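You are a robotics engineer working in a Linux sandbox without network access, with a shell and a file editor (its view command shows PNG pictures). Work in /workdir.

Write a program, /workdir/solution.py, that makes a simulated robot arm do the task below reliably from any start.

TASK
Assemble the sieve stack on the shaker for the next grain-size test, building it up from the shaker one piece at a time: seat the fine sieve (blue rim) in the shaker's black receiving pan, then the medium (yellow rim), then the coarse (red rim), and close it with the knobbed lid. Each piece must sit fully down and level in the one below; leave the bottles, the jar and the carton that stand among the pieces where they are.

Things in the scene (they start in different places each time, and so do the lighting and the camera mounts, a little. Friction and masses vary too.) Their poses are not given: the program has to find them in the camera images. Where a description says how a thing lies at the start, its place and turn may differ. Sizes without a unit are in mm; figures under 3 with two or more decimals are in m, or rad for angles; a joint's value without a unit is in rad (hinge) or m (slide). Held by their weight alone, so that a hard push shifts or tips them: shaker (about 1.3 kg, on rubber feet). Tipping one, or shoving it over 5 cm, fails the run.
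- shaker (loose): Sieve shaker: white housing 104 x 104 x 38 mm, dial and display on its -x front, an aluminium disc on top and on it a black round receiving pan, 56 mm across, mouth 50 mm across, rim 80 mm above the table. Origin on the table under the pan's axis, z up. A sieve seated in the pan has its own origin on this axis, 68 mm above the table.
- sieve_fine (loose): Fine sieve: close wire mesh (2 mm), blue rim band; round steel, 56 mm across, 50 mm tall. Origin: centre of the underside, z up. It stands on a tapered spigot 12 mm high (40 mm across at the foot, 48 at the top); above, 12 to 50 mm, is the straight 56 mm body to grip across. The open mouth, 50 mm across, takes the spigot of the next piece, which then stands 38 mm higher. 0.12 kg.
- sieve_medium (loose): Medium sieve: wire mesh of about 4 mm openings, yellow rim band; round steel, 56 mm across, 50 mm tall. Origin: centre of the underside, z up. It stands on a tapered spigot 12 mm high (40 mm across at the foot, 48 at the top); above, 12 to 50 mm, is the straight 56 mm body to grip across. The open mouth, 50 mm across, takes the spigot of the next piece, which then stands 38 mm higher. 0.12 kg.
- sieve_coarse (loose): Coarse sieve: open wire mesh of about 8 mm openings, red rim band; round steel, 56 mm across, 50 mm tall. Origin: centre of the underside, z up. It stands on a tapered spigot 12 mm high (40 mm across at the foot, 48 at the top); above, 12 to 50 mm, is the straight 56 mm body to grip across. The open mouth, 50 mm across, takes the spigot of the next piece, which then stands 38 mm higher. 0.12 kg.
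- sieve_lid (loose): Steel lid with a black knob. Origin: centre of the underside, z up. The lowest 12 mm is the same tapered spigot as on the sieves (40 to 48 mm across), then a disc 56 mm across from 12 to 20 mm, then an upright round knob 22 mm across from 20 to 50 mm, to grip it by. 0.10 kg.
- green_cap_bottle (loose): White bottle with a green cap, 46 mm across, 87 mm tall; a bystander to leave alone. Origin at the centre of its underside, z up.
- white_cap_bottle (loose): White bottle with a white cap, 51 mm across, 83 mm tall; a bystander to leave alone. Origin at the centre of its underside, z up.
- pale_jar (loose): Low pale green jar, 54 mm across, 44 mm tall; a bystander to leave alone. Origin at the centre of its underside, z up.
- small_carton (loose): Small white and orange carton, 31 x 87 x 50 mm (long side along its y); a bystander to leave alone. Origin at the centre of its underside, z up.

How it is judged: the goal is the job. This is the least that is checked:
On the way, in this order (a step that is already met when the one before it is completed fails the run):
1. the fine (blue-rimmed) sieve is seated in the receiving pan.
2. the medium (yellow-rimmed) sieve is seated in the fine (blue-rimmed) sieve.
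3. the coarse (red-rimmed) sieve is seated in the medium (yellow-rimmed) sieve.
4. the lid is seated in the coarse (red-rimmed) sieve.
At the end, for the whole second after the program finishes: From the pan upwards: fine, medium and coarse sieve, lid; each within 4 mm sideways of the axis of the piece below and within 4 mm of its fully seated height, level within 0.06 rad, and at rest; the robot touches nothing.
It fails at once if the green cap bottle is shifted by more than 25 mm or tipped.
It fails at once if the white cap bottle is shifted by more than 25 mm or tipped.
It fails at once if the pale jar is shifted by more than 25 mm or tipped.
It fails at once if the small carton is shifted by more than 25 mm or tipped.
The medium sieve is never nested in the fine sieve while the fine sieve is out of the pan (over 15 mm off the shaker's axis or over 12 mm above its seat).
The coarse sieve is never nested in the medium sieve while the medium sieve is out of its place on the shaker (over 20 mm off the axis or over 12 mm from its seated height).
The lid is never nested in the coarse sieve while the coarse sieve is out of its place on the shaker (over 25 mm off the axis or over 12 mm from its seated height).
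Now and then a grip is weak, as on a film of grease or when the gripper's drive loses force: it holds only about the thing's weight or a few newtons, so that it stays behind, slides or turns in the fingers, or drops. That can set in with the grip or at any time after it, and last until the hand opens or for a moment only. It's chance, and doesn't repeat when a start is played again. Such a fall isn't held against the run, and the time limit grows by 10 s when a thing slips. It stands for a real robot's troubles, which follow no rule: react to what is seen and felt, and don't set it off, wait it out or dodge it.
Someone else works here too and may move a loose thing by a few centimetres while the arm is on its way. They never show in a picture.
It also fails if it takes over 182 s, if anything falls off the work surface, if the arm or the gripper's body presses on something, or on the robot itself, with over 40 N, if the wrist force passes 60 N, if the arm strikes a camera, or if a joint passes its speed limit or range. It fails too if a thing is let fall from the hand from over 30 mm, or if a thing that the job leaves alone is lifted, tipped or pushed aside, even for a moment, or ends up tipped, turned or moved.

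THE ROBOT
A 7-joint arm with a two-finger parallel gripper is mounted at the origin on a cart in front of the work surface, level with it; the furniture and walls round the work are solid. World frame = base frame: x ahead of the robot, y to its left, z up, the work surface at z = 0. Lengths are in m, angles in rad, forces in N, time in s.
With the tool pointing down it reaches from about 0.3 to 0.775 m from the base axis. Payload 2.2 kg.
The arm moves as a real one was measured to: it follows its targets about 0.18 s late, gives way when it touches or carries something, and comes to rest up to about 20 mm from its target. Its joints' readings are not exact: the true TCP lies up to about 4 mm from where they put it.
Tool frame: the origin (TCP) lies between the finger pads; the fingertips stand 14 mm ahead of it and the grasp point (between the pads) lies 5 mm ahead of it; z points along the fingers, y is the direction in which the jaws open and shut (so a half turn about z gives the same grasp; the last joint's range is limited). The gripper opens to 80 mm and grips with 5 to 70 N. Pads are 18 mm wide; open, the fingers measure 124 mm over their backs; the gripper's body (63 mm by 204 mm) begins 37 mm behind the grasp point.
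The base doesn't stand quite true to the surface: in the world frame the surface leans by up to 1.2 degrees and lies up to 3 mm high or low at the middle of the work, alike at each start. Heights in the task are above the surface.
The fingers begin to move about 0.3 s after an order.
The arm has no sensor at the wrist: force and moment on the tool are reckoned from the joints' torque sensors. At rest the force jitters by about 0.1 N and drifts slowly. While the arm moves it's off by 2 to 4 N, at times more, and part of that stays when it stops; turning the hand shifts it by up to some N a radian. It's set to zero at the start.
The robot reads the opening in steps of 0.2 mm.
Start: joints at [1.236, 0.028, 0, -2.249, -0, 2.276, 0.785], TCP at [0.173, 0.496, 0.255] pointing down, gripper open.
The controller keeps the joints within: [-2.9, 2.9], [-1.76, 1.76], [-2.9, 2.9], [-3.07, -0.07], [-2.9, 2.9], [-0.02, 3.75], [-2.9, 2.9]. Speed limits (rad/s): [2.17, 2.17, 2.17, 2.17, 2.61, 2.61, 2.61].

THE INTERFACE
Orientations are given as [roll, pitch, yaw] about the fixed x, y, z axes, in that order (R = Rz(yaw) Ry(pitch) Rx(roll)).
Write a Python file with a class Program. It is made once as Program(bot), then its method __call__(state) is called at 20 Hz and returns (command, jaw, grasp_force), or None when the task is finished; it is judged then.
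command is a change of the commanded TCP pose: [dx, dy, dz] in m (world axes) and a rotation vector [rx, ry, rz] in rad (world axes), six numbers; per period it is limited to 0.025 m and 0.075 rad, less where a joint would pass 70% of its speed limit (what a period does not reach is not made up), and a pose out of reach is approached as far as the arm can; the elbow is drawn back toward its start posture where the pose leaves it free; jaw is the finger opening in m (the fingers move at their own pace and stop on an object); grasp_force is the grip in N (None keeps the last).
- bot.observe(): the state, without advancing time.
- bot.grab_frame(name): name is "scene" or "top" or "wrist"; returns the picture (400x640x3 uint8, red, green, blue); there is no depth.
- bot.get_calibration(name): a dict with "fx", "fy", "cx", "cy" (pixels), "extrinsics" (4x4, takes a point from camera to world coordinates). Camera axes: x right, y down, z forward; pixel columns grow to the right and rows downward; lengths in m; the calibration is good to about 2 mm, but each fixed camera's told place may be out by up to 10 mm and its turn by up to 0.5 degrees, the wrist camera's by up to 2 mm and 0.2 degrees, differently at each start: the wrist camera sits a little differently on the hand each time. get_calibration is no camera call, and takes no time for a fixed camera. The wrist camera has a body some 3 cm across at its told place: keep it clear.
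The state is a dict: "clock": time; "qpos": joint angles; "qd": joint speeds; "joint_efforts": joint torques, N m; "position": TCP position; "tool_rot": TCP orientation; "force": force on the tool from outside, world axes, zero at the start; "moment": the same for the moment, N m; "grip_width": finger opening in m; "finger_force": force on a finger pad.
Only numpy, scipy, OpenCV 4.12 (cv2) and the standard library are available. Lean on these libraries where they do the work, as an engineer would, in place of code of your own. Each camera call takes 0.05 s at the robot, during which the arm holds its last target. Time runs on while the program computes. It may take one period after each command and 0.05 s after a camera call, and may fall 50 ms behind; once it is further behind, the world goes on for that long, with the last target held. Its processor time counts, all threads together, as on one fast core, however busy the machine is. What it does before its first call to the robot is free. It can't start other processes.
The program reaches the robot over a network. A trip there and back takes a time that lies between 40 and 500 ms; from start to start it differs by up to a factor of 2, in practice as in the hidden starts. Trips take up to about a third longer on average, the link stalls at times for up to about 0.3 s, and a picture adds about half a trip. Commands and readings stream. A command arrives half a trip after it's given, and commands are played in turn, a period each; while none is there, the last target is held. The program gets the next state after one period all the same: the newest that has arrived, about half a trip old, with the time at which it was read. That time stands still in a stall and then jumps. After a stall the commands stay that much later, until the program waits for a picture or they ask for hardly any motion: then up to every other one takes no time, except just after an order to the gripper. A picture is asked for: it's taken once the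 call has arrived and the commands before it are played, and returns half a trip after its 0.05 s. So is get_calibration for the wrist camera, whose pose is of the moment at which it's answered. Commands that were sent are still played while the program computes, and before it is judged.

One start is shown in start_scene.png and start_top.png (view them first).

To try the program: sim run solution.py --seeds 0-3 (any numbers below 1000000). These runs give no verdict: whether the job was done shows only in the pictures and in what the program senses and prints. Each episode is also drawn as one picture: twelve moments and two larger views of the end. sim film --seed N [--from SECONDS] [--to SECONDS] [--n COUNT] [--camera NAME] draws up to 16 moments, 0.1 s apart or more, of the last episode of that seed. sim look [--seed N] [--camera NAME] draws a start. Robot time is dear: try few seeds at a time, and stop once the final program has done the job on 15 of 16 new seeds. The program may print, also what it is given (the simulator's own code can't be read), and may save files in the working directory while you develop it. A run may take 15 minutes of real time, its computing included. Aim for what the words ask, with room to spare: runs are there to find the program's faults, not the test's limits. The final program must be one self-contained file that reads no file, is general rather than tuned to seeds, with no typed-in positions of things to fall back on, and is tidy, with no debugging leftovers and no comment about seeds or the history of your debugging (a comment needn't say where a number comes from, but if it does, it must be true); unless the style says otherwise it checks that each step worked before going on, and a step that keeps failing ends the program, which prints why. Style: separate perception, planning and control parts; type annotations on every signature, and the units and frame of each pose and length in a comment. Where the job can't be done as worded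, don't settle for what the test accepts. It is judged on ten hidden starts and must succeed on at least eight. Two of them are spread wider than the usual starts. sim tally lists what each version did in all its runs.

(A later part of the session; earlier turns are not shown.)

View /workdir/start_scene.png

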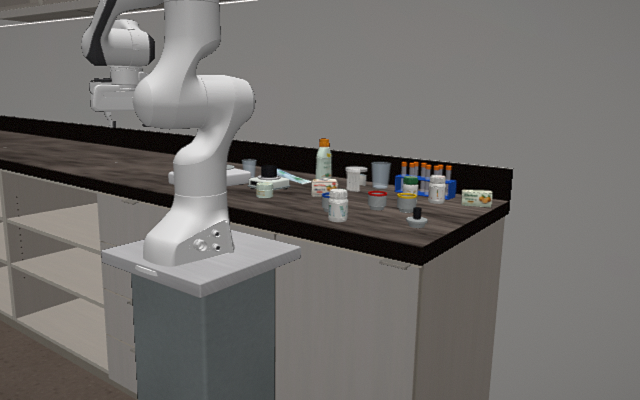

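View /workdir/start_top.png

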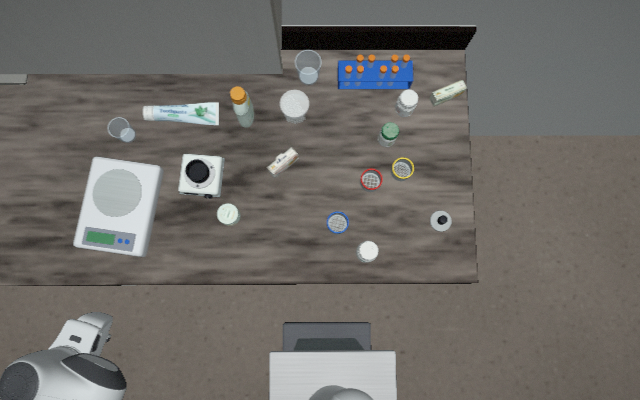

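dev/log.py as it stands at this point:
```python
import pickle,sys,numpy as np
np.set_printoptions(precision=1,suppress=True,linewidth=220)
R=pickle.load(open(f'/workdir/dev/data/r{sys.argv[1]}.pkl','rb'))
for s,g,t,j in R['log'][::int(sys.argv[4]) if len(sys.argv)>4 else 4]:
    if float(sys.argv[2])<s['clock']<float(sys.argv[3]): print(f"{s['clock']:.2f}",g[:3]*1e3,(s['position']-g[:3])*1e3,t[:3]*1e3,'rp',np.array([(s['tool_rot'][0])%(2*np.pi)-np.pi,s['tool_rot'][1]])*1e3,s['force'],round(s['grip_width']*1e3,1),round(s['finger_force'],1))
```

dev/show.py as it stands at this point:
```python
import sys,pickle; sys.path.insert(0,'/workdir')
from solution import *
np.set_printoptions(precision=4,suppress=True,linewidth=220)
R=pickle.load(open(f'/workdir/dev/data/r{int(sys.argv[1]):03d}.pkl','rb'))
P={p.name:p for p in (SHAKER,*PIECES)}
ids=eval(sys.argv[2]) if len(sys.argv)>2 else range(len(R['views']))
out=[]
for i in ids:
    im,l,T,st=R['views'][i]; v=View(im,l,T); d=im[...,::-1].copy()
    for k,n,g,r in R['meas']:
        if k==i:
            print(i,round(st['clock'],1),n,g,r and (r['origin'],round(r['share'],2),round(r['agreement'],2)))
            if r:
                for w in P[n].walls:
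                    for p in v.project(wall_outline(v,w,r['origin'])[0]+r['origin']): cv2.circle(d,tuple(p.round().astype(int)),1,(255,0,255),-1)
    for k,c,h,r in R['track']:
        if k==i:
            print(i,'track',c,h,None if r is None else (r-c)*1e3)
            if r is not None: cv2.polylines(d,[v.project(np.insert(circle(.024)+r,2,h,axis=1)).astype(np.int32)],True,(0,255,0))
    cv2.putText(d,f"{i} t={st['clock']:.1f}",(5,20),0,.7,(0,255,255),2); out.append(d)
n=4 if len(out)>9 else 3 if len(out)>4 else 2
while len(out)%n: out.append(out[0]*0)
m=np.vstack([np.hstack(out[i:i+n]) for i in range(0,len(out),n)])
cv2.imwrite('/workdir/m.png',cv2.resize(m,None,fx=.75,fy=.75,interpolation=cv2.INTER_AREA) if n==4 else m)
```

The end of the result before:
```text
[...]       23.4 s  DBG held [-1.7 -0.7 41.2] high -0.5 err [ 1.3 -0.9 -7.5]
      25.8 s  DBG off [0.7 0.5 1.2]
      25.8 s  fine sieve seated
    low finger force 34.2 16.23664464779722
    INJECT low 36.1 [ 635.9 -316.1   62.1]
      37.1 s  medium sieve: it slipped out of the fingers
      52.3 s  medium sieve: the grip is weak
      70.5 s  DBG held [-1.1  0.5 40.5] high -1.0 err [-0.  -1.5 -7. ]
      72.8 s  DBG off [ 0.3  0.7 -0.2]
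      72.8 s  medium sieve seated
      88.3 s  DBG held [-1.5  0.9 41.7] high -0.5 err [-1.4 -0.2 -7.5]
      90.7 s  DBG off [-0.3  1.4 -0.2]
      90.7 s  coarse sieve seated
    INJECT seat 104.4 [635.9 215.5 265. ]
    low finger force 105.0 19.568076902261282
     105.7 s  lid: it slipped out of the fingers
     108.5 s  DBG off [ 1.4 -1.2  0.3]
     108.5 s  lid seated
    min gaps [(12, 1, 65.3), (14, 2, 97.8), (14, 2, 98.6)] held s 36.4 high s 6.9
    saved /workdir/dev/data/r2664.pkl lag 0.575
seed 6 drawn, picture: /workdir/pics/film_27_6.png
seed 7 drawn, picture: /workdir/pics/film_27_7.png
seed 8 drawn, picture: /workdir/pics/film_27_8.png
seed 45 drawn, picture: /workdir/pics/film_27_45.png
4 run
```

```bash
cd /workdir; python3 dev/log.py 2664 33.6 36.2 5; python3 dev/log.py 2664 48.5 51.5 5; python3 dev/show.py 2664 "range(6,14)" | grep medium; python3 dev/log.py 1610 17.5 19.2 3; sim film --seed 8 --from 18.2 --to 20 --n 12 --camera wrist
```

View /workdir/pics/film_27_8.png

```text
33.77 [ 631.4 -316.1   42.9] [0.2 0.2 0.1] [ 6.4 -5.2  0. ] rp [1.  7.5] [-2.1 -2.4  0.3] 66.7 0.0
34.02 [ 631.4 -316.1   43. ] [ 0.2  0.2 -0. ] [ 5.8 -4.7  0.8] rp [0.8 7.5] [-2.1 -2.1  0.5] 55.6 34.9
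34.27 [ 631.4 -316.1   53.1] [  0.2   0.2 -10.2] [ 2.6 -2.1  4.8] rp [0.6 7.4] [-2.1 -2.1  0.5] 54.5 13.0
34.52 [ 631.4 -316.1   63.7] [  0.3   0.2 -20.7] [0. 0. 8.] rp [-0.   7.4] [-1.8 -2.2 -0.1] 54.5 12.6
34.77 [ 631.4 -316.1   63.9] [  3.2  -0.2 -14. ] [0. 0. 8.] rp [-0.4 -2.3] [-2.  -2.4 -1.7] 54.5 35.0
35.02 [ 631.4 -316.1   63.9] [ 6.2 -0.6 -1.2] [0. 0. 8.] rp [  0.3 -13.9] [-2.4 -2.6 -0.9] 54.5 35.0
35.76 [ 631.5 -315.9   65.6] [ 4.3 -0.3 -3.6] [0. 0. 8.] rp [  0.5 -10.4] [-2.4 -2.5 -0.9] 54.5 35.0
36.01 [ 639.9 -298.5   78.1] [ -4.  -17.6 -16. ] [0. 0. 8.] rp [  0.5 -10.4] [-2.4 -2.6 -0.8] 54.5 35.0
48.74 [ 672.4 -256.5   59. ] [  0.7   0.7 -16.5] [ 1.5 -0.7  6.4] rp [-15.    7.2] [-5.3 -3.1 -0.2] 54.5 4.1
48.99 [ 672.4 -256.5   63.4] [  1.1   0.6 -19.9] [0. 0. 8.] rp [-15.    5.8] [-5.4 -3.4 -1.4] 54.5 4.1
49.24 [ 672.4 -256.5   63.4] [ 6.1 -1.2 -4.9] [0. 0. 8.] rp [-14.4 -13.1] [-3.3 -2.9 -1.7] 54.5 4.1
49.49 [ 672.4 -256.5   69.9] [ 6.4 -1.1 -3.9] [-0.3  0.   0. ] rp [-13.9 -16.9] [-2.9 -2.6 -1.5] 54.5 4.1
50.12 [ 672.4 -256.5   62.4] [ 6.  -0.9  3.1] [-1.7  0.3  0. ] rp [-13.9 -15.7] [-2.7 -2.4 -1.6] 54.5 4.1
50.38 [ 672.4 -256.5   54.9] [ 4.6 -0.5  9.1] [-3.   0.5  0. ] rp [-14. -12.] [-1.7 -2.9 -0.8] 54.5 4.1
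50.62 [ 672.4 -256.5   47.4] [ 0.5  0.9 12.1] [-3.5  0.4  0. ] rp [-14.1  -1.5] [-1.7 -3.2  0.1] 54.5 4.1
50.88 [ 672.4 -256.5   39.9] [-2.9  1.9 14.9] [-3.1 -0.   0. ] rp [-14.3   6.5] [-1.9 -3.3 -0.2] 54.5 4.1
51.12 [ 672.4 -256.5   38.4] [-4.3  2.3  9.1] [-2.2 -0.5  0. ] rp [-14.4   8. ] [-1.8 -3.6  0.5] 54.5 4.1
51.38 [ 672.4 -256.5   38.4] [-5.4  2.8  1.4] [-1.  -1.1  0. ] rp [-14.5   9.1] [-1.3 -3.1  0.2] 54.5 4.1
9 29.4 medium sieve [ 0.63   -0.3189  0.    ] (array([ 0.6302, -0.319 ,  0.0034]), 1.0, 1.0)
10 31.2 medium sieve [ 0.6322 -0.317   0.0034] (array([ 0.6314, -0.3161,  0.0039]), 1.0, 0.99)
11 35.5 medium sieve [ 0.6364 -0.3164  0.023 ] (array([ 0.6339, -0.3155,  0.0191]), 0.24, 1.0)
12 41.4 medium sieve [ 0.6696 -0.2614  0.0034] (array([ 0.6694, -0.2608,  0.006 ]), 1.0, 1.0)
13 43.4 medium sieve [ 0.6734 -0.2608  0.006 ] (array([ 0.6718, -0.26  ,  0.0029]), 1.0, 1.0)
17.62 [470.2  77.5 150.9] [ 16.7 -23.2  -0.6] [0. 0. 8.] rp [16.2  3.8] [-1.1  9.5 -2.8] 56.1 34.9
17.77 [470.2  77.5 150.9] [ 7.7 -0.2 -0.3] [0. 0. 8.] rp [14.   7.6] [-2.6 10.2 -2.6] 56.1 34.9
17.93 [470.2  77.5 150.9] [ 3.9  5.  -0.3] [0. 0. 8.] rp [12.1  9.3] [-0.7  8.4 -2.3] 56.1 34.9
18.07 [470.2  77.5 150.9] [ 3.6  3.9 -0.4] [0. 0. 8.] rp [11.6  9.4] [-0.5  9.3 -2.6] 56.1 34.9
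18.23 [470.2  77.5 150.9] [ 3.8  2.4 -0.4] [0. 0. 8.] rp [11.2  9.3] [-0.4  9.8 -2.6] 56.1 34.9
18.83 [469.4  80.4 150.9] [ 4.8 -0.7  0.1] [3.  0.5 8. ] rp [9.2 7.1] [-0.8 10.  -1.5] 59.7 0.0
18.98 [469.4  80.4 154.4] [ 5.3 -0.7 -2.2] [2.3 0.6 0. ] rp [10.1  4.7] [-1.1  9.9 -1.8] 60.2 0.0
19.12 [469.4  80.4 149.9] [ 5.4 -0.7  2.7] [1.6 0.7 0. ] rp [10.4  3.9] [-1.2  9.6 -1.9] 60.2 0.0
picture: /workdir/pics/part_1_8.png
```

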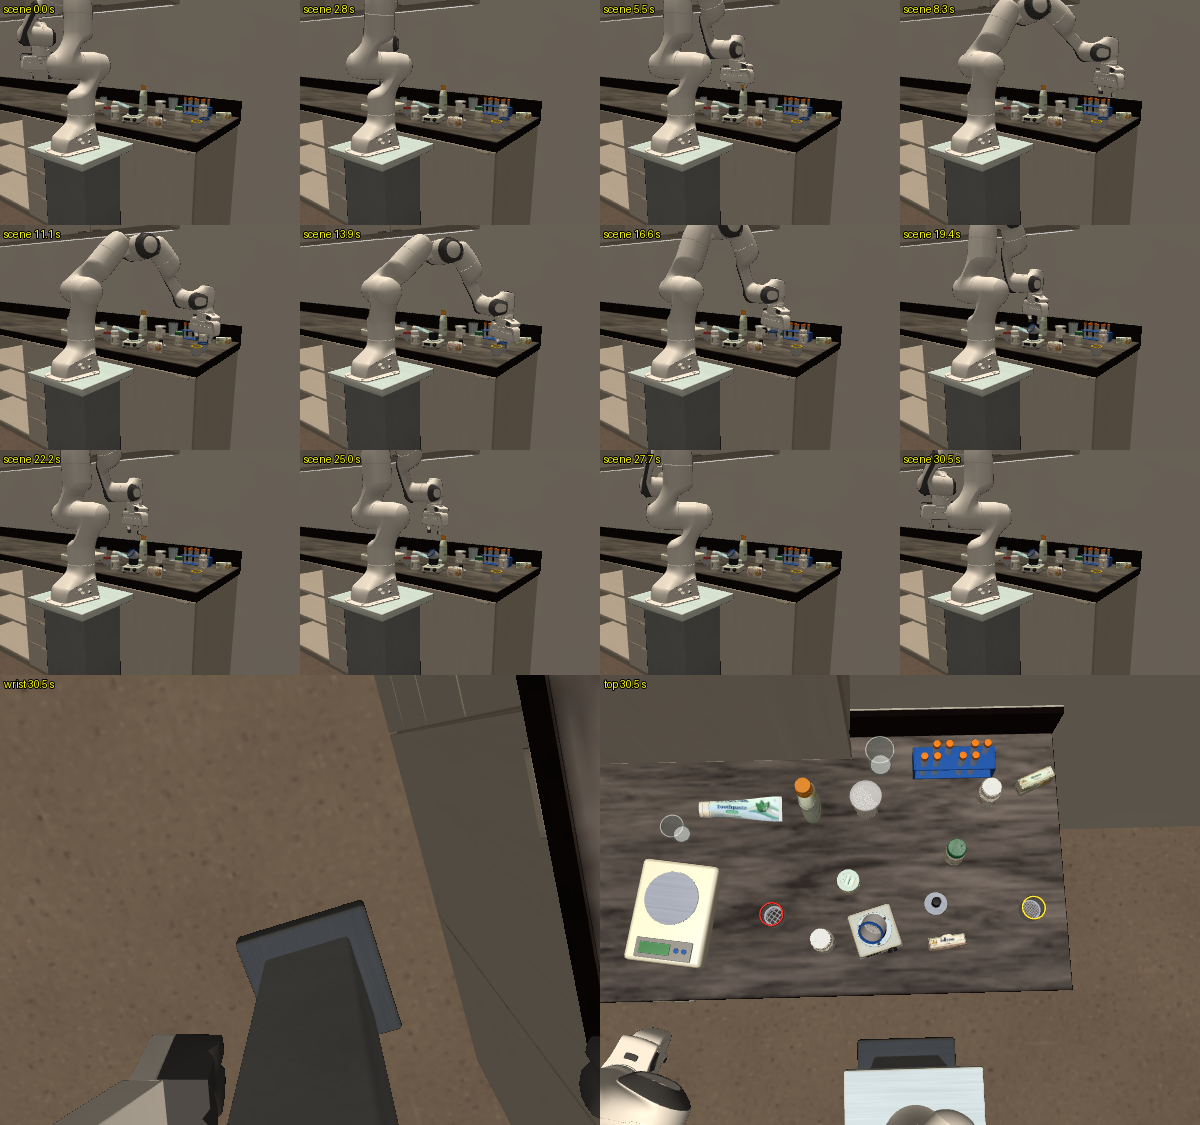

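```bash
cd /workdir; python3 dev/show.py 1610 "range(5,9)"
```

View /workdir/m.png

```text
5 18.7 fine sieve [0.4729 0.0815 0.1099] (array([0.4731, 0.0807, 0.1088]), 0.26, 1.0)
5 18.7 shaker [0.4693 0.0788 0.0004] (array([0.4688, 0.0809, 0.0004]), 0.38, 1.0)
6 23.6 fine sieve [0.4688 0.0809 0.0684] (array([0.4878, 0.0792, 0.0933]), 1.0, 0.1)
7 25.4 fine sieve [0.4732 0.0826 0.003 ] None
```

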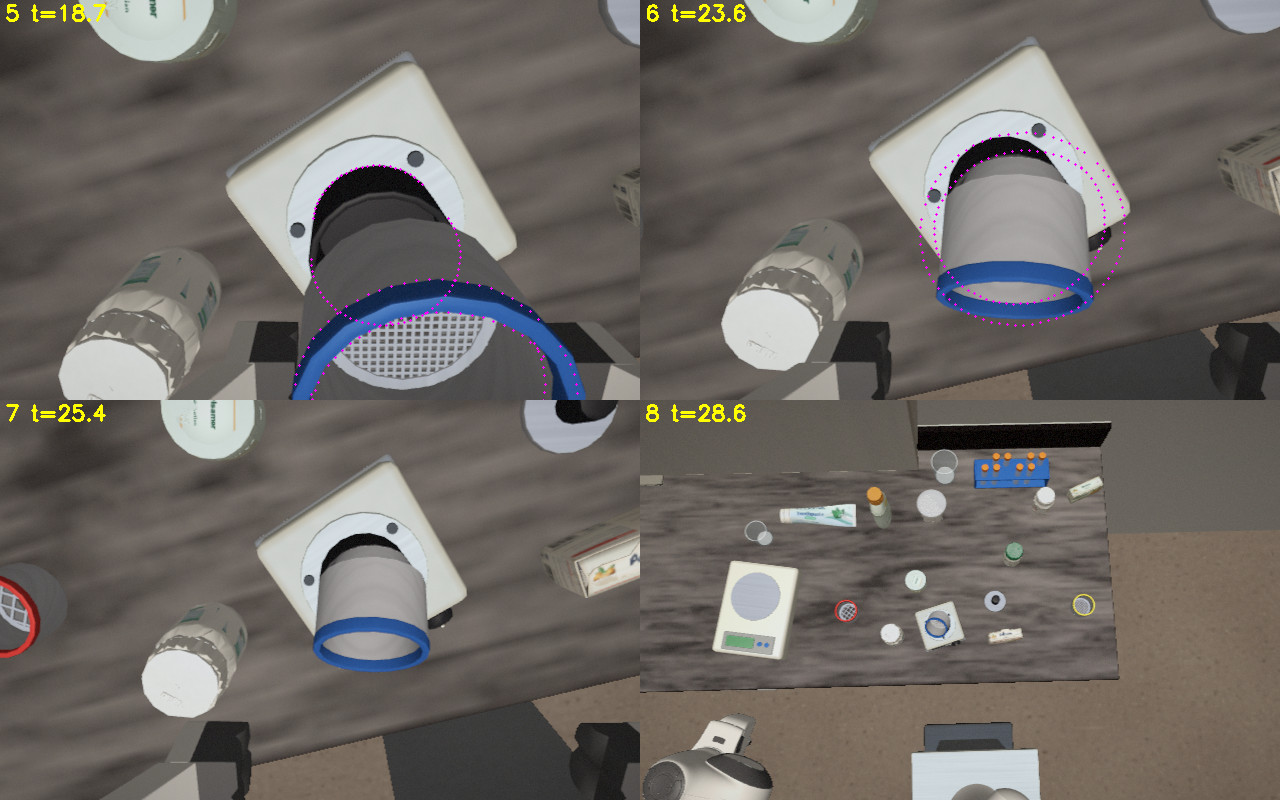

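```bash
cd /workdir; sed -i '/DBG/d' solution.py; awk 'length>120{print FILENAME": "FNR": "length}' solution.py; python3 -m pyflakes solution.py 2>&1 | head; sed -n 1,215p solution.py
```

```bash
cd /workdir; sed -n '/^def track/,/^def direct_route/p;/^class Program/,$p' solution.py
```

```text
solution.py: 356: 121
solution.py: 358: 131
solution.py: 418: 121
"""Builds the sieve stack on the shaker: fine, medium and coarse sieve, then the lid.

Lengths are in m, angles in rad, forces in N, times in s. Poses are in the world frame (the
robot's base frame) unless a comment names the tool frame or a thing's own frame, whose origin
is the centre of its underside, z up.
"""
from __future__ import annotations

from collections import deque
from dataclasses import dataclass
from itertools import product
from typing import Any, Generator, Optional, TypeVar

import cv2
import numpy as np
from scipy.ndimage import map_coordinates
from scipy.optimize import least_squares
from scipy.spatial import cKDTree
from scipy.spatial.transform import Rotation

cv2.setNumThreads(1)

Array = np.ndarray
Result = TypeVar("Result")
Command = tuple[Array, float, float]  # TCP step (m, rad; world axes), jaw opening (m), grip (N)
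Steps = Generator[Command, None, Result]  # a behaviour: yields one command per period


# ======================================================================================
# The things
# ======================================================================================

@dataclass(frozen=True)
class Patch:
    """A level ring or disc on or round a thing, and how much its brightness counts for it."""
    z: float  # m, thing's frame
    inner: float  # radius, m
    outer: float  # radius, m
    weight: float


@dataclass(frozen=True)
class Wall:
    """An upright round wall whose outline shows as an edge."""
    radius: float  # m
    low: float  # m, thing's frame
    high: float  # m, thing's frame
    rise: int  # +1 if the picture's channel rises outwards across the outline, -1 if it falls
    bore: bool = False  # the wall of a hole
    weight: float = 1.0  # how much its outline counts in a fit
    shaded: bool = False  # depending on the light, the edge that shows may be the wall's top instead


@dataclass(frozen=True)
class Part:
    """A part of the stack and what it looks like."""
    name: str
    channel: str  # the colour channel in which it stands out
    patches: tuple[Patch, ...]  # for finding it
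    walls: tuple[Wall, ...]  # for measuring it
    height: float  # m
    grip_z: float = 0.0  # height of the grasp point, m, thing's frame
    grip_width: float = 0.0  # m


RADIUS = 0.028  # m, of the pan, the sieves and the lid
SPIGOT = 0.012  # m, how deep a piece sits in the one below
HOUSING_HEIGHT = 0.044  # m, with the aluminium disc
BOTTLE_HEIGHT = 0.087  # m, the taller bottle
JAR_HEIGHT = 0.044  # m
LOW_HEIGHT = 0.05  # m, the carton, and broad flat equipment such as the balance
RACK_HEIGHT = 0.12  # m, the blue rack with its tubes
UNKNOWN_HEIGHT = 0.18  # m, assumed for anything else
HOUSING_REACH = 0.076  # m, from the pan's axis to the housing's corners


def sieve(name: str, colour: str) -> Part:
    patches = (Patch(0.05, 0.024, 0.029, 1.0), Patch(0.05, 0.0, 0.019, -0.7), Patch(0.05, 0.034, 0.039, -0.7))
    walls = (Wall(0.0283, 0.044, 0.05, -1), Wall(0.0248, 0.044, 0.05, 1, bore=True))
    return Part(name, colour, patches, walls, 0.05, 0.034, 0.056)


SHAKER = Part("shaker", "grey", (Patch(0.08, 0.0, 0.025, -1.0), Patch(0.04, 0.037, 0.049, 1.0)),
              (Wall(0.0277, HOUSING_HEIGHT, 0.08, 1),), 0.08)
LID = Part("lid", "grey",
           (Patch(0.04, 0.0, 0.009, -0.7), Patch(0.02, 0.017, 0.026, 1.0), Patch(0.02, 0.032, 0.038, -0.4)),
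           (Wall(0.0103, 0.02, 0.048, 1, weight=0.5), Wall(0.0277, SPIGOT, 0.02, -1, shaded=True)), 0.05, 0.036, 0.022)
PIECES = (sieve("fine sieve", "blue"), sieve("medium sieve", "yellow"), sieve("coarse sieve", "red"), LID)


@dataclass(eq=False)
class Obstacle:
    """Something that stands on the bench, as an upright prism."""
    centre: Array  # xy, m
    outline: Array  # (n, 2) points relative to the centre, m
    height: float  # m above the bench


def circle(radius: float, count: int = 48) -> Array:
    """(count, 2) points round the origin, in the radius's unit."""
    angles = np.arange(count) * 2 * np.pi / count
    return radius * np.column_stack([np.cos(angles), np.sin(angles)])


# ======================================================================================
# Perception
# ======================================================================================

CELL = 0.002  # m, grid step of the plan views
OUTLINE_POINTS = 72  # per wall
WORK_CENTRE = np.array([0.53, 0.0])  # xy, m: middle of the part of the bench in the arm's reach
WORK_HALF = np.array([0.24, 0.52])  # m, its half size
SURROUND = 0.13  # m, how much further out the hand could touch something


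class View:
    """One picture and the camera's pose (4x4, camera to world, m) when it was taken."""

    def __init__(self, picture: Array, lens: dict[str, Any], pose: Array) -> None:
        self.picture = picture
        self.eye = pose[:3, 3]
        self.focal = lens["fx"]
        matrix = np.array([[lens["fx"], 0, lens["cx"]], [0, lens["fy"], lens["cy"]], [0, 0, 1]])
        self.projection = matrix @ np.linalg.inv(pose)[:3]
        self.clear = np.ones(picture.shape[:2], np.float32)  # 0 where the hand or its load hides the scene
        self._channels: dict[str, Array] = {}

    def channel(self, name: str) -> Array:
        """How grey (bright), red, yellow, blue or green each pixel is, about 0 to 1."""
        if name not in self._channels:
            r, g, b = cv2.split(self.picture.astype(np.float32) / 255)
            if name == "grey":
                value = (r + g + b) / 3
            else:
                excess = {"red": lambda: r - np.maximum(g, b) - np.abs(g - b),
                          "yellow": lambda: np.minimum(r, g) - b - np.abs(r - g),
                          "blue": lambda: b - r - np.maximum(g - b, 0),
                          "green": lambda: g - np.maximum(r, b)}[name]()
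                value = np.maximum(excess, 0) / (np.maximum(np.maximum(r, g), b) + 0.1)
            self._channels[name] = value
        return self._channels[name]

    def project(self, points: Array) -> Array:
        """Pixels (column, row) of world points (..., 3), m."""
        h = points @ self.projection[:, :3].T + self.projection[:, 3]
        return h[..., :2] / h[..., 2:]

    def to_level(self, pixels: Array, z: float) -> Array:
        """World xy (n, 2), m, at which the rays through the pixels (n, 2) have height z."""
        level = self.projection @ np.array([[1, 0, 0], [0, 1, 0], [0, 0, z], [0, 0, 1]])
        return cv2.perspectiveTransform(np.float64(pixels)[None], np.linalg.inv(level))[0]

    def plan(self, image: Array, centre: Array, half: Array | float, z: float) -> Array:
        """The image laid on the level z round centre (xy, m): columns along x, rows along y."""
        cells = np.round(np.broadcast_to(half, 2) / CELL).astype(int)
        x0, y0 = centre - cells * CELL
        grid = np.array([[CELL, 0, x0], [0, CELL, y0], [0, 0, z], [0, 0, 1]])
        return cv2.warpPerspective(image, self.projection @ grid, tuple(2 * cells + 1),
                                   flags=cv2.INTER_LINEAR | cv2.WARP_INVERSE_MAP)

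    def fill(self, image: Array, points: Array, value: float) -> None:
        """Paints the convex outline of world points (n, 3), m, into the image."""
        cv2.fillConvexPoly(image, cv2.convexHull(np.round(self.project(points)).astype(np.int32)), value)


def cylinder(origin: Array, radius: float, low: float, high: float) -> Array:
    """Points (n, 3) on both ends of an upright cylinder, low to high above the origin, m."""
    ring = circle(radius, 24)
    return origin + np.vstack([np.column_stack([ring, np.full(len(ring), z)]) for z in (low, high)])


def search(view: View, part: Part, centre: Array, half: Array | float, z: float) -> list[Array]:
    """Likely origins (xyz, m), best first, of a part standing at height z within half of centre (xy, m)."""
    border = 25
    offsets = np.hypot(*np.mgrid[-border:border + 1, -border:border + 1]) * CELL
    span = np.asarray(half) + border * CELL
    shown = view.channel(part.channel) * view.clear
    score, seen = 0.0, 1.0
    for patch in part.patches:
        kernel = ((offsets >= patch.inner) & (offsets <= patch.outer)).astype(np.float32)
        total, share = (cv2.filter2D(view.plan(image, centre, span, z + patch.z), -1, kernel / kernel.sum())
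                        for image in (shown, view.clear))
        score = score + patch.weight * total / np.maximum(share, 0.05)
        seen = np.minimum(seen, share)
    score = np.where(seen > 0.35, score, -1)[border:-border, border:-border]
    peaks = np.argwhere((score == cv2.dilate(score, np.ones((15, 15), np.uint8))) & (score > 0.15))
    peaks = peaks[np.argsort(-score[tuple(peaks.T)])[:4]]
    return [np.append(centre + (cell - np.array(score.shape) // 2)[::-1] * CELL, z) for cell in peaks]


@dataclass
class Sighting:
    """A part as measured in a picture."""
    origin: Array  # xyz, m
    share: float  # how much of its outline was in view, 0 to 1
    agreement: float  # how much of that lay where the model has it, 0 to 1


def wall_outline(view: View, wall: Wall, origin: Array) -> tuple[Array, Array]:
    """The wall's outline as the camera sees it: points (n, 3), m, thing's frame, and outward normals."""
    normals = np.insert(circle(1.0, OUTLINE_POINTS), 2, 0.0, axis=1)
    points = normals * wall.radius
    lean = normals[:, :2] @ (view.eye - origin)[:2] - wall.radius
    points[:, 2] = np.where((lean > 0) != wall.bore, wall.low, wall.high)
    return points, normals


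def find_edges(view: View, part: Part, origin: Array, span: float) -> tuple[Array, Array, Array, Array]:
    """Looks for the part's edges within span (m) of where they would be with its origin here (xyz, m).

    Returns, for each outline point in view: the two places it may have (m, thing's frame), the
    edge's pixel, the weighted direction across the edge, and whether the edge is sharp.
    """
    steps = np.linspace(-span, span, 41)
    found = []
```

```text
def track(view: View, standing: Array, obstacle: Obstacle, bench_z: float) -> Optional[Array]:
    """Where (xy, m) the obstacle's top now is in a wrist picture, or None if it is not plainly there.

    The top must stand out and the bench round it must not, except where the thing's own side shows.
    """
    top_z = bench_z + obstacle.height
    cells = int(np.abs(obstacle.outline).max() / CELL) + 5
    shrink = (view.eye[2] - top_z) / (view.eye[2] - bench_z)
    foot = obstacle.outline * shrink + (view.eye[:2] - obstacle.centre) * (1 - shrink)
    top, whole = np.zeros((2, 2 * cells + 1, 2 * cells + 1), np.float32)
    for zone, points in ((top, obstacle.outline), (whole, np.vstack([obstacle.outline, foot]))):
        cv2.fillConvexPoly(zone, cv2.convexHull(np.round(points / CELL).astype(np.int32) + cells), 1.0)
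    disc = cv2.getStructuringElement(cv2.MORPH_ELLIPSE, (9, 9))
    zones = (cv2.erode(top, None), cv2.dilate(top, disc) * (1 - whole))
    top_seen, round_seen, top_lit, round_lit = (
        cv2.matchTemplate(view.plan(image, obstacle.centre, cells * CELL + 0.06, top_z), zone / zone.sum(), cv2.TM_CCORR)
        for image in (view.clear, np.minimum(2 * standing, 1) * view.clear) for zone in zones)
    score = top_lit / np.maximum(top_seen, 0.6) - 0.6 * (round_lit + np.maximum(0.4 - round_seen, 0)) / np.maximum(round_seen, 0.4)
    shift = np.hypot(*(np.indices(score.shape) - len(score) // 2)) * CELL
    _, value, _, cell = cv2.minMaxLoc(score - 2.0 * shift)
    return obstacle.centre + (np.array(cell) - len(score) // 2) * CELL if value > 0.7 else None


# ======================================================================================
# Planning
# ======================================================================================

GRASP_AHEAD = 0.005  # m from the TCP to the grasp point
TIP_AHEAD = 0.014  # m from the TCP to the fingertips
JAW_MAX = 0.08  # m
TURN_RANGE = (-1.8, 2.3)  # rad, hand's yaw less its bearing from the base, within the last joint's range
CEILING = 0.29  # m, highest TCP that keeps the wrist under the wall cupboard
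ROUTE_POINTS = 51


def hand_boxes(jaw: float) -> Array:
    """The hand as rows of (centre x, centre y, half x, half y, z of the underside), m, tool frame."""
    return np.array([[0.0, 0.0, 0.012, jaw / 2 + 0.022, TIP_AHEAD],  # fingers
                     [0.0, 0.0, 0.032, 0.102, GRASP_AHEAD - 0.037],  # body
                     [0.055, -0.02, 0.035, 0.03, -0.058]])  # camera and its bracket


def hand_gaps(xy: Array, yaw: float, jaw: float, points: Array) -> Array:
    """Sideways distance (m; negative inside) from each box of the hand at xy, pointing down, to points (n, 2+)."""
    c, s = np.cos(yaw), np.sin(yaw)
    local = (points[:, :2] - xy) @ np.array([[c, s], [s, -c]])
    boxes = hand_boxes(jaw)
    excess = np.abs(local - boxes[:, None, :2]) - boxes[:, None, 2:4]
    return np.linalg.norm(np.maximum(excess, 0), axis=2) + np.minimum(excess.max(axis=2), 0)


def clearance(tcp: Array, yaw: float, jaw: float, tops: Array) -> float:
    """Room (m) round the hand coming straight down to tcp (xyz, m), among obstacles' top edges (n, 3)."""
    headroom = (tcp[2] - hand_boxes(jaw)[:, 4:5]) - tops[:, 2]
    gaps = hand_gaps(tcp[:2], yaw, jaw, tops)
    return float(np.min(gaps[headroom < 0.008], initial=1.0))


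def choose_yaw(tcp: Array, jaw: float, tops: Array, wanted: float) -> tuple[float, float]:
    """The hand's yaw (rad) for working at tcp (xyz, m) and the room (m) it leaves: roomy first, then near wanted."""
    yaws = np.arctan2(tcp[1], tcp[0]) + np.arange(*TURN_RANGE, 0.05)
    near = tops[np.linalg.norm(tops[:, :2] - tcp[:2], axis=1) < 0.15]
    room = np.array([clearance(tcp, yaw, jaw, near) for yaw in yaws])
    best = np.argmax(np.minimum(room, 0.03) - 0.002 * np.abs(yaws - wanted))
    return float(yaws[best]), float(room[best])


def direct_route(start: Array, end: Array) -> Array:
class Program:
    """Finds, picks, seats and checks one piece after the other."""

    def __init__(self, bot: Any) -> None:
        self.bot = bot
        self.lenses = {name: bot.get_calibration(name) for name in ("top", "wrist")}
        self.arm = Arm(bot.observe())
        self.mount = np.linalg.inv(self.tool_pose()) @ self.lenses["wrist"]["extrinsics"]  # camera to tool, m
        self.parked = self.arm.goal.copy()  # TCP xyz (m), yaw (rad), out of the top camera's way
        self.bench: Bench
        self.steps = self.run()

    def __call__(self, state: dict[str, Any]) -> Optional[Command]:
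        self.arm.state = state
        return next(self.steps, None)

    def say(self, text: str) -> None:
        print(f"{self.arm.state['clock']:6.1f} s  {text}")

    # ---- looking ----

    def tool_pose(self) -> Array:
        """4x4, tool to world, m."""
        pose = np.eye(4)
        pose[:3, :3], pose[:3, 3] = self.arm.rotation.as_matrix(), self.arm.position
        return pose

    def top_view(self) -> View:
        return View(self.bot.grab_frame("top"), self.lenses["top"], self.lenses["top"]["extrinsics"])

    def wrist_view(self) -> View:
        """A wrist picture with the fingers masked out."""
        picture = self.bot.grab_frame("wrist")
        self.arm.state = self.bot.observe()
        tool = self.tool_pose()
        view = View(picture, self.lenses["wrist"], tool @ self.mount)
        gap = self.arm.state["grip_width"] / 2 - 0.002
        for side in (-1, 1):
            corners = np.array([[x, side * y, z, 1.0] for x in (-0.012, 0.012)
                                for y, z in ((gap, 0.016), (gap + 0.018, 0.016), (gap, -0.02), (gap + 0.03, -0.02))])
            view.fill(view.clear, (corners @ tool.T)[:, :3], 0.0)
        return view

    def look_past(self, piece: Part, held: Array) -> tuple[Optional[Array], View]:
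        """Measures the held piece, last seen at held or slid down from there (origin, m, tool frame).

        Returns its origin (m, tool frame; None if it is askew or gone) and the picture with it masked out.
        """
        view, arm = self.wrist_view(), self.arm
        origin = arm.position + arm.rotation.apply(held)
        best = Sighting(origin, 0.0, 0.0)
        for slid in (0.0, -0.003, 0.005, 0.011, 0.017):
            seen = measure(view, piece, origin - [0.0, 0.0, slid], 0.01)
            if seen is not None and seen.agreement > best.agreement:
                best = seen
            if best.agreement > 0.9:
                break
        body = cylinder(best.origin, RADIUS + 0.001, SPIGOT, 0.02 if piece is LID else piece.height)
        view.fill(view.clear, np.vstack([body, cylinder(best.origin, 0.021, 0.0, SPIGOT)]), 0.0)
        now = arm.rotation.inv().apply(best.origin - arm.position)
        upright = best.agreement > 0.55 and np.linalg.norm(now[:2] - held[:2]) < 0.005 and now[2] > held[2] - 0.007
        return (now if upright else None), view

    # ---- picking ----

    def travel(self, tcp: Array, yaw: float, piece: Optional[Part] = None, load: Optional[float] = None) -> Steps[None]:
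        """Goes to tcp (xyz, m) and yaw (rad), with the piece, if any, reaching load (m) below the TCP."""
        arm, bench = self.arm, self.bench
        stops = plan_travel(arm.goal, np.append(tcp, yaw), arm.holding or JAW_MAX, bench.tops(piece), load, bench.level)
        yield from arm.move(stops, trim=GOING_UP)
        yield from arm.rest()

    def approach(self, piece: Part) -> Steps[float]:
        """Hovers over the piece; returns the yaw (rad) with which the hand has room to come down on it."""
        bench, lift = self.bench, np.array([0.0, 0.0, piece.grip_z + GRASP_AHEAD])
        for _ in range(4):
            origin = bench.origins[piece].copy()
            yaw, room = choose_yaw(origin + lift, jaw_for(piece), bench.tops(piece), bearing(origin))
            height = max(LOOK_HEIGHT, origin[2] + 0.13, bench.seat[2] + 0.06 if room < 0.005 else 0.0)
            yield from self.travel(np.append(origin[:2], min(height, CEILING)), yaw)
            view = self.wrist_view()
            if not bench.find(view, piece, origin, 0.08):
                raise Setback("it is not where it was seen")
            bench.update_round(view, piece)
            better, room = choose_yaw(bench.origins[piece] + lift, jaw_for(piece), bench.tops(piece), yaw)
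            if np.linalg.norm(bench.origins[piece][:2] - origin[:2]) < 0.025 and abs(better - yaw) < 0.4:
                if room < -0.006:
                    raise Setback(f"the hand lacks {-room * 1000:.0f} mm of room to reach it")
                return better
        raise Setback("it will not keep still")

    def pick(self, piece: Part) -> Steps[Array]:
        """Grasps the piece; returns its origin in the tool frame (m)."""
        arm, bench = self.arm, self.bench
        arm.jaw = jaw_for(piece)
        yaw = yield from self.approach(piece)
        origin = bench.origins[piece].copy()
        yield from arm.move(np.array([*origin[:2], arm.goal[2], yaw]),
                            np.array([*origin[:2], origin[2] + piece.height + TIP_AHEAD + 0.02, yaw]),
                            trim=GOING_DOWN)
        yield from arm.rest()
        yield from arm.home_in(0.004, 0.008, 1.0)
        found = bench.find(self.wrist_view(), piece, origin, 0.05)
        if not found or np.linalg.norm(bench.origins[piece][:2] - origin[:2]) > 0.01:
            raise Setback("it has been moved")
        origin = bench.origins[piece]
        yield from arm.shift(arm.goal[2], origin[:2])
        if (yield from arm.lower(origin[2] + piece.grip_z + GRASP_AHEAD, 0.045, 7.0)):
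            raise Setback("the hand touched something on the way down")
        yield from arm.home_in(0.002, 0.004, 1.5)
        width = yield from arm.close()
        if abs(width - piece.grip_width) > 0.004:
            yield from arm.release(jaw_for(piece))
            raise Setback(f"the fingers closed to {width * 1000:.0f} mm")
        arm.holding = width
        return arm.rotation.inv().apply(origin - arm.position) * [1, 0, 1]

    def put_back(self, piece: Part, held: Array, taken: Array) -> Steps[None]:
        """Sets the piece (origin at held, m, tool frame) down where the TCP took it (xyz in m, yaw in rad)."""
        arm = self.arm
        if np.linalg.norm(arm.goal[:2] - taken[:2]) > 0.005:
            yield from self.travel(taken[:3] + [0.0, 0.0, 0.035], taken[3], piece, held[2] + 0.015)
        yield from arm.lower(taken[2] - 0.004, 0.03, 10.0)
        yield from arm.release(jaw_for(piece))

    # ---- seating ----

    def line_up(self, piece: Part, held: Array) -> Steps[Optional[Array]]:
        """Brings the piece just above its seat; returns its origin (m, tool frame), or None if that fails."""
        arm, bench = self.arm, self.bench
        wanted = bearing(bench.seat) + np.clip(arm.goal[3] - bearing(bench.seat), -0.5, 0.5)
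        yaw, _ = choose_yaw(bench.seat + [0.0, 0.0, held[2]], JAW_MAX, bench.tops(piece), wanted)

        def tcp_for(gap: float, behind: float = 0.0) -> Array:
            """TCP xyz (m) with the piece's foot gap (m) above the stack's rim and behind (m) it along the hand's x."""
            return bench.seat + [0.0, 0.0, SPIGOT + gap] - hand_rotation(yaw).apply(held + [behind, 0.0, 0.0])

        for behind in (0.045, 0.08, 0.02, 0.045):
            yield from self.travel(tcp_for(0.03), yaw, piece, held[2])
            held, view = self.look_past(piece, held)
            if held is None:
                return None
            rim = measure(view, bench.base, bench.origins[bench.base], 0.0003)  # its front shows past the piece
            if rim and rim.agreement > 0.75 and np.linalg.norm(rim.origin - bench.origins[bench.base]) < 0.007:
                bench.origins[bench.base] = rim.origin
                yield from arm.shift(arm.goal[2], tcp_for(0.0)[:2], trim=(0.003, GOING_UP[1]))
                yield from arm.lower(tcp_for(0.004)[2], 0.03, 10.0)
                yield from arm.home_in(0.002, 0.01, 2.0)
                return held
            self.say(f"the {bench.base.name} is not where it was seen")
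            yield from self.travel(tcp_for(0.03, behind), yaw, piece, held[2])
            held, view = self.look_past(piece, held)
            if held is None:
                return None
            bench.find(view, bench.base, bench.origins[bench.base], 0.08)
        return None

    def place(self, piece: Part, held: Array) -> Steps[None]:
        """Carries the piece (origin at held, m, tool frame) to the stack and presses it into its seat."""
        arm, bench = self.arm, self.bench
        taken = arm.goal.copy()
        yield from arm.shift(taken[2] + 0.021, trim=GOING_UP)
        yield from arm.rest()
        now, _ = self.look_past(piece, held)
        trouble = "the grip is weak"
        if now is not None and now[2] - held[2] < 0.006 and arm.state["finger_force"] > GRIP / 2:
            for _ in range(3):
                held, now = now, (yield from self.line_up(piece, now))
                if now is None:
                    trouble = "it could not be lined up with its seat"
                    break
                seated_z = bench.seat[2] + now[2]
                if (yield from arm.lower(seated_z - 0.008, 0.03, 10.0)):
                    yield from arm.wait(arm.lag)
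                if arm.position[2] < seated_z + 0.005:
                    bench.origins[piece] = bench.seat
                    yield from arm.release(jaw_for(piece))
                    return
                trouble = "it sticks above its seat"
        yield from self.put_back(piece, held, taken)
        raise Setback(trouble)

    def is_seated(self, piece: Part) -> Steps[bool]:
        """Looks down on the stack and tells whether the piece sits in its seat."""
        arm, bench = self.arm, self.bench
        seat = bench.seat
        above = np.append(seat[:2], min(seat[2] + piece.height + TIP_AHEAD + 0.04, CEILING))
        if np.linalg.norm(arm.goal[:2] - seat[:2]) < 0.015:
            yield from arm.shift(above[2], trim=GOING_UP)
            yield from arm.rest()
        else:
            yield from self.travel(above, arm.goal[3])
        if not bench.find(self.wrist_view(), piece, seat, 0.04):
            return False
        off = bench.origins[piece] - seat
        return bool(np.hypot(*off[:2]) < 0.008 and -0.007 < off[2] < 0.004)

    def recover(self, piece: Part) -> Steps[bool]:
        """Withdraws after a setback and finds the piece again; True if it has ended up seated."""
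        arm, bench = self.arm, self.bench
        lost_at = arm.position
        from_stack = np.linalg.norm(lost_at[:2] - bench.seat[:2])
        height = min(max(0.23, bench.seat[2] + 0.1 if from_stack < 0.2 else 0.0), CEILING)
        yield from arm.shift(height, trim=GOING_UP)
        yield from arm.release(JAW_MAX)
        bench.origins[piece] = np.append(lost_at[:2], bench.level)
        if from_stack < 0.06:
            if (yield from self.is_seated(piece)):
                return True
            if bench.origins[piece][2] > 0.03:  # askew on the stack: take it from there
                return False
        yield from self.travel(np.append(lost_at[:2], height), arm.goal[3])
        if bench.find(self.wrist_view(), piece, bench.origins[piece], 0.15):
            return False
        yield from self.travel(self.parked[:3], self.parked[3])
        candidates = [origin for origin in search(self.top_view(), piece, WORK_CENTRE, WORK_HALF, bench.level)
                      if np.linalg.norm(origin[:2] - bench.seat[:2]) > 0.07]
        if not candidates:
            raise Stuck(f"the {piece.name} is nowhere to be seen standing upright")
        bench.origins[piece] = candidates[0] + np.append(bench.top_error, 0.0)
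        return False

    def find_pan(self) -> Steps[None]:
        """Measures the pan with the wrist camera."""
        origin = self.bench.origins[SHAKER]
        for height in (LOOK_HEIGHT, 0.26):
            yield from self.travel(np.append(origin[:2], height), bearing(origin))
            if self.bench.find(self.wrist_view(), SHAKER, origin, 0.08):
                return
        raise Stuck("the shaker's pan is not where it was seen")

    def add(self, piece: Part) -> Steps[None]:
        """Puts the piece on the stack."""
        for _ in range(ATTEMPTS):
            try:
                held = yield from self.pick(piece)
                yield from self.place(piece, held)
                if (yield from self.is_seated(piece)):
                    return
                raise Setback("it does not sit in its seat")
            except Setback as setback:
                self.say(f"{piece.name}: {setback}")
            if (yield from self.recover(piece)):
                return
        raise Stuck(f"the {piece.name} could not be seated in {ATTEMPTS} attempts")

    def run(self) -> Steps[None]:
        try:
            asked = self.bot.observe()["clock"]
            view = self.top_view()
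            self.arm.lag = float(np.clip(self.bot.observe()["clock"] - asked + 0.2, 0.5, 0.85))
            self.bench = Bench(view)
            yield from self.find_pan()
            for piece in PIECES:
                yield from self.add(piece)
                self.bench.stack.append(piece)
                self.say(f"{piece.name} seated")
        except Stuck as reason:
            self.say(f"giving up: {reason}")
```

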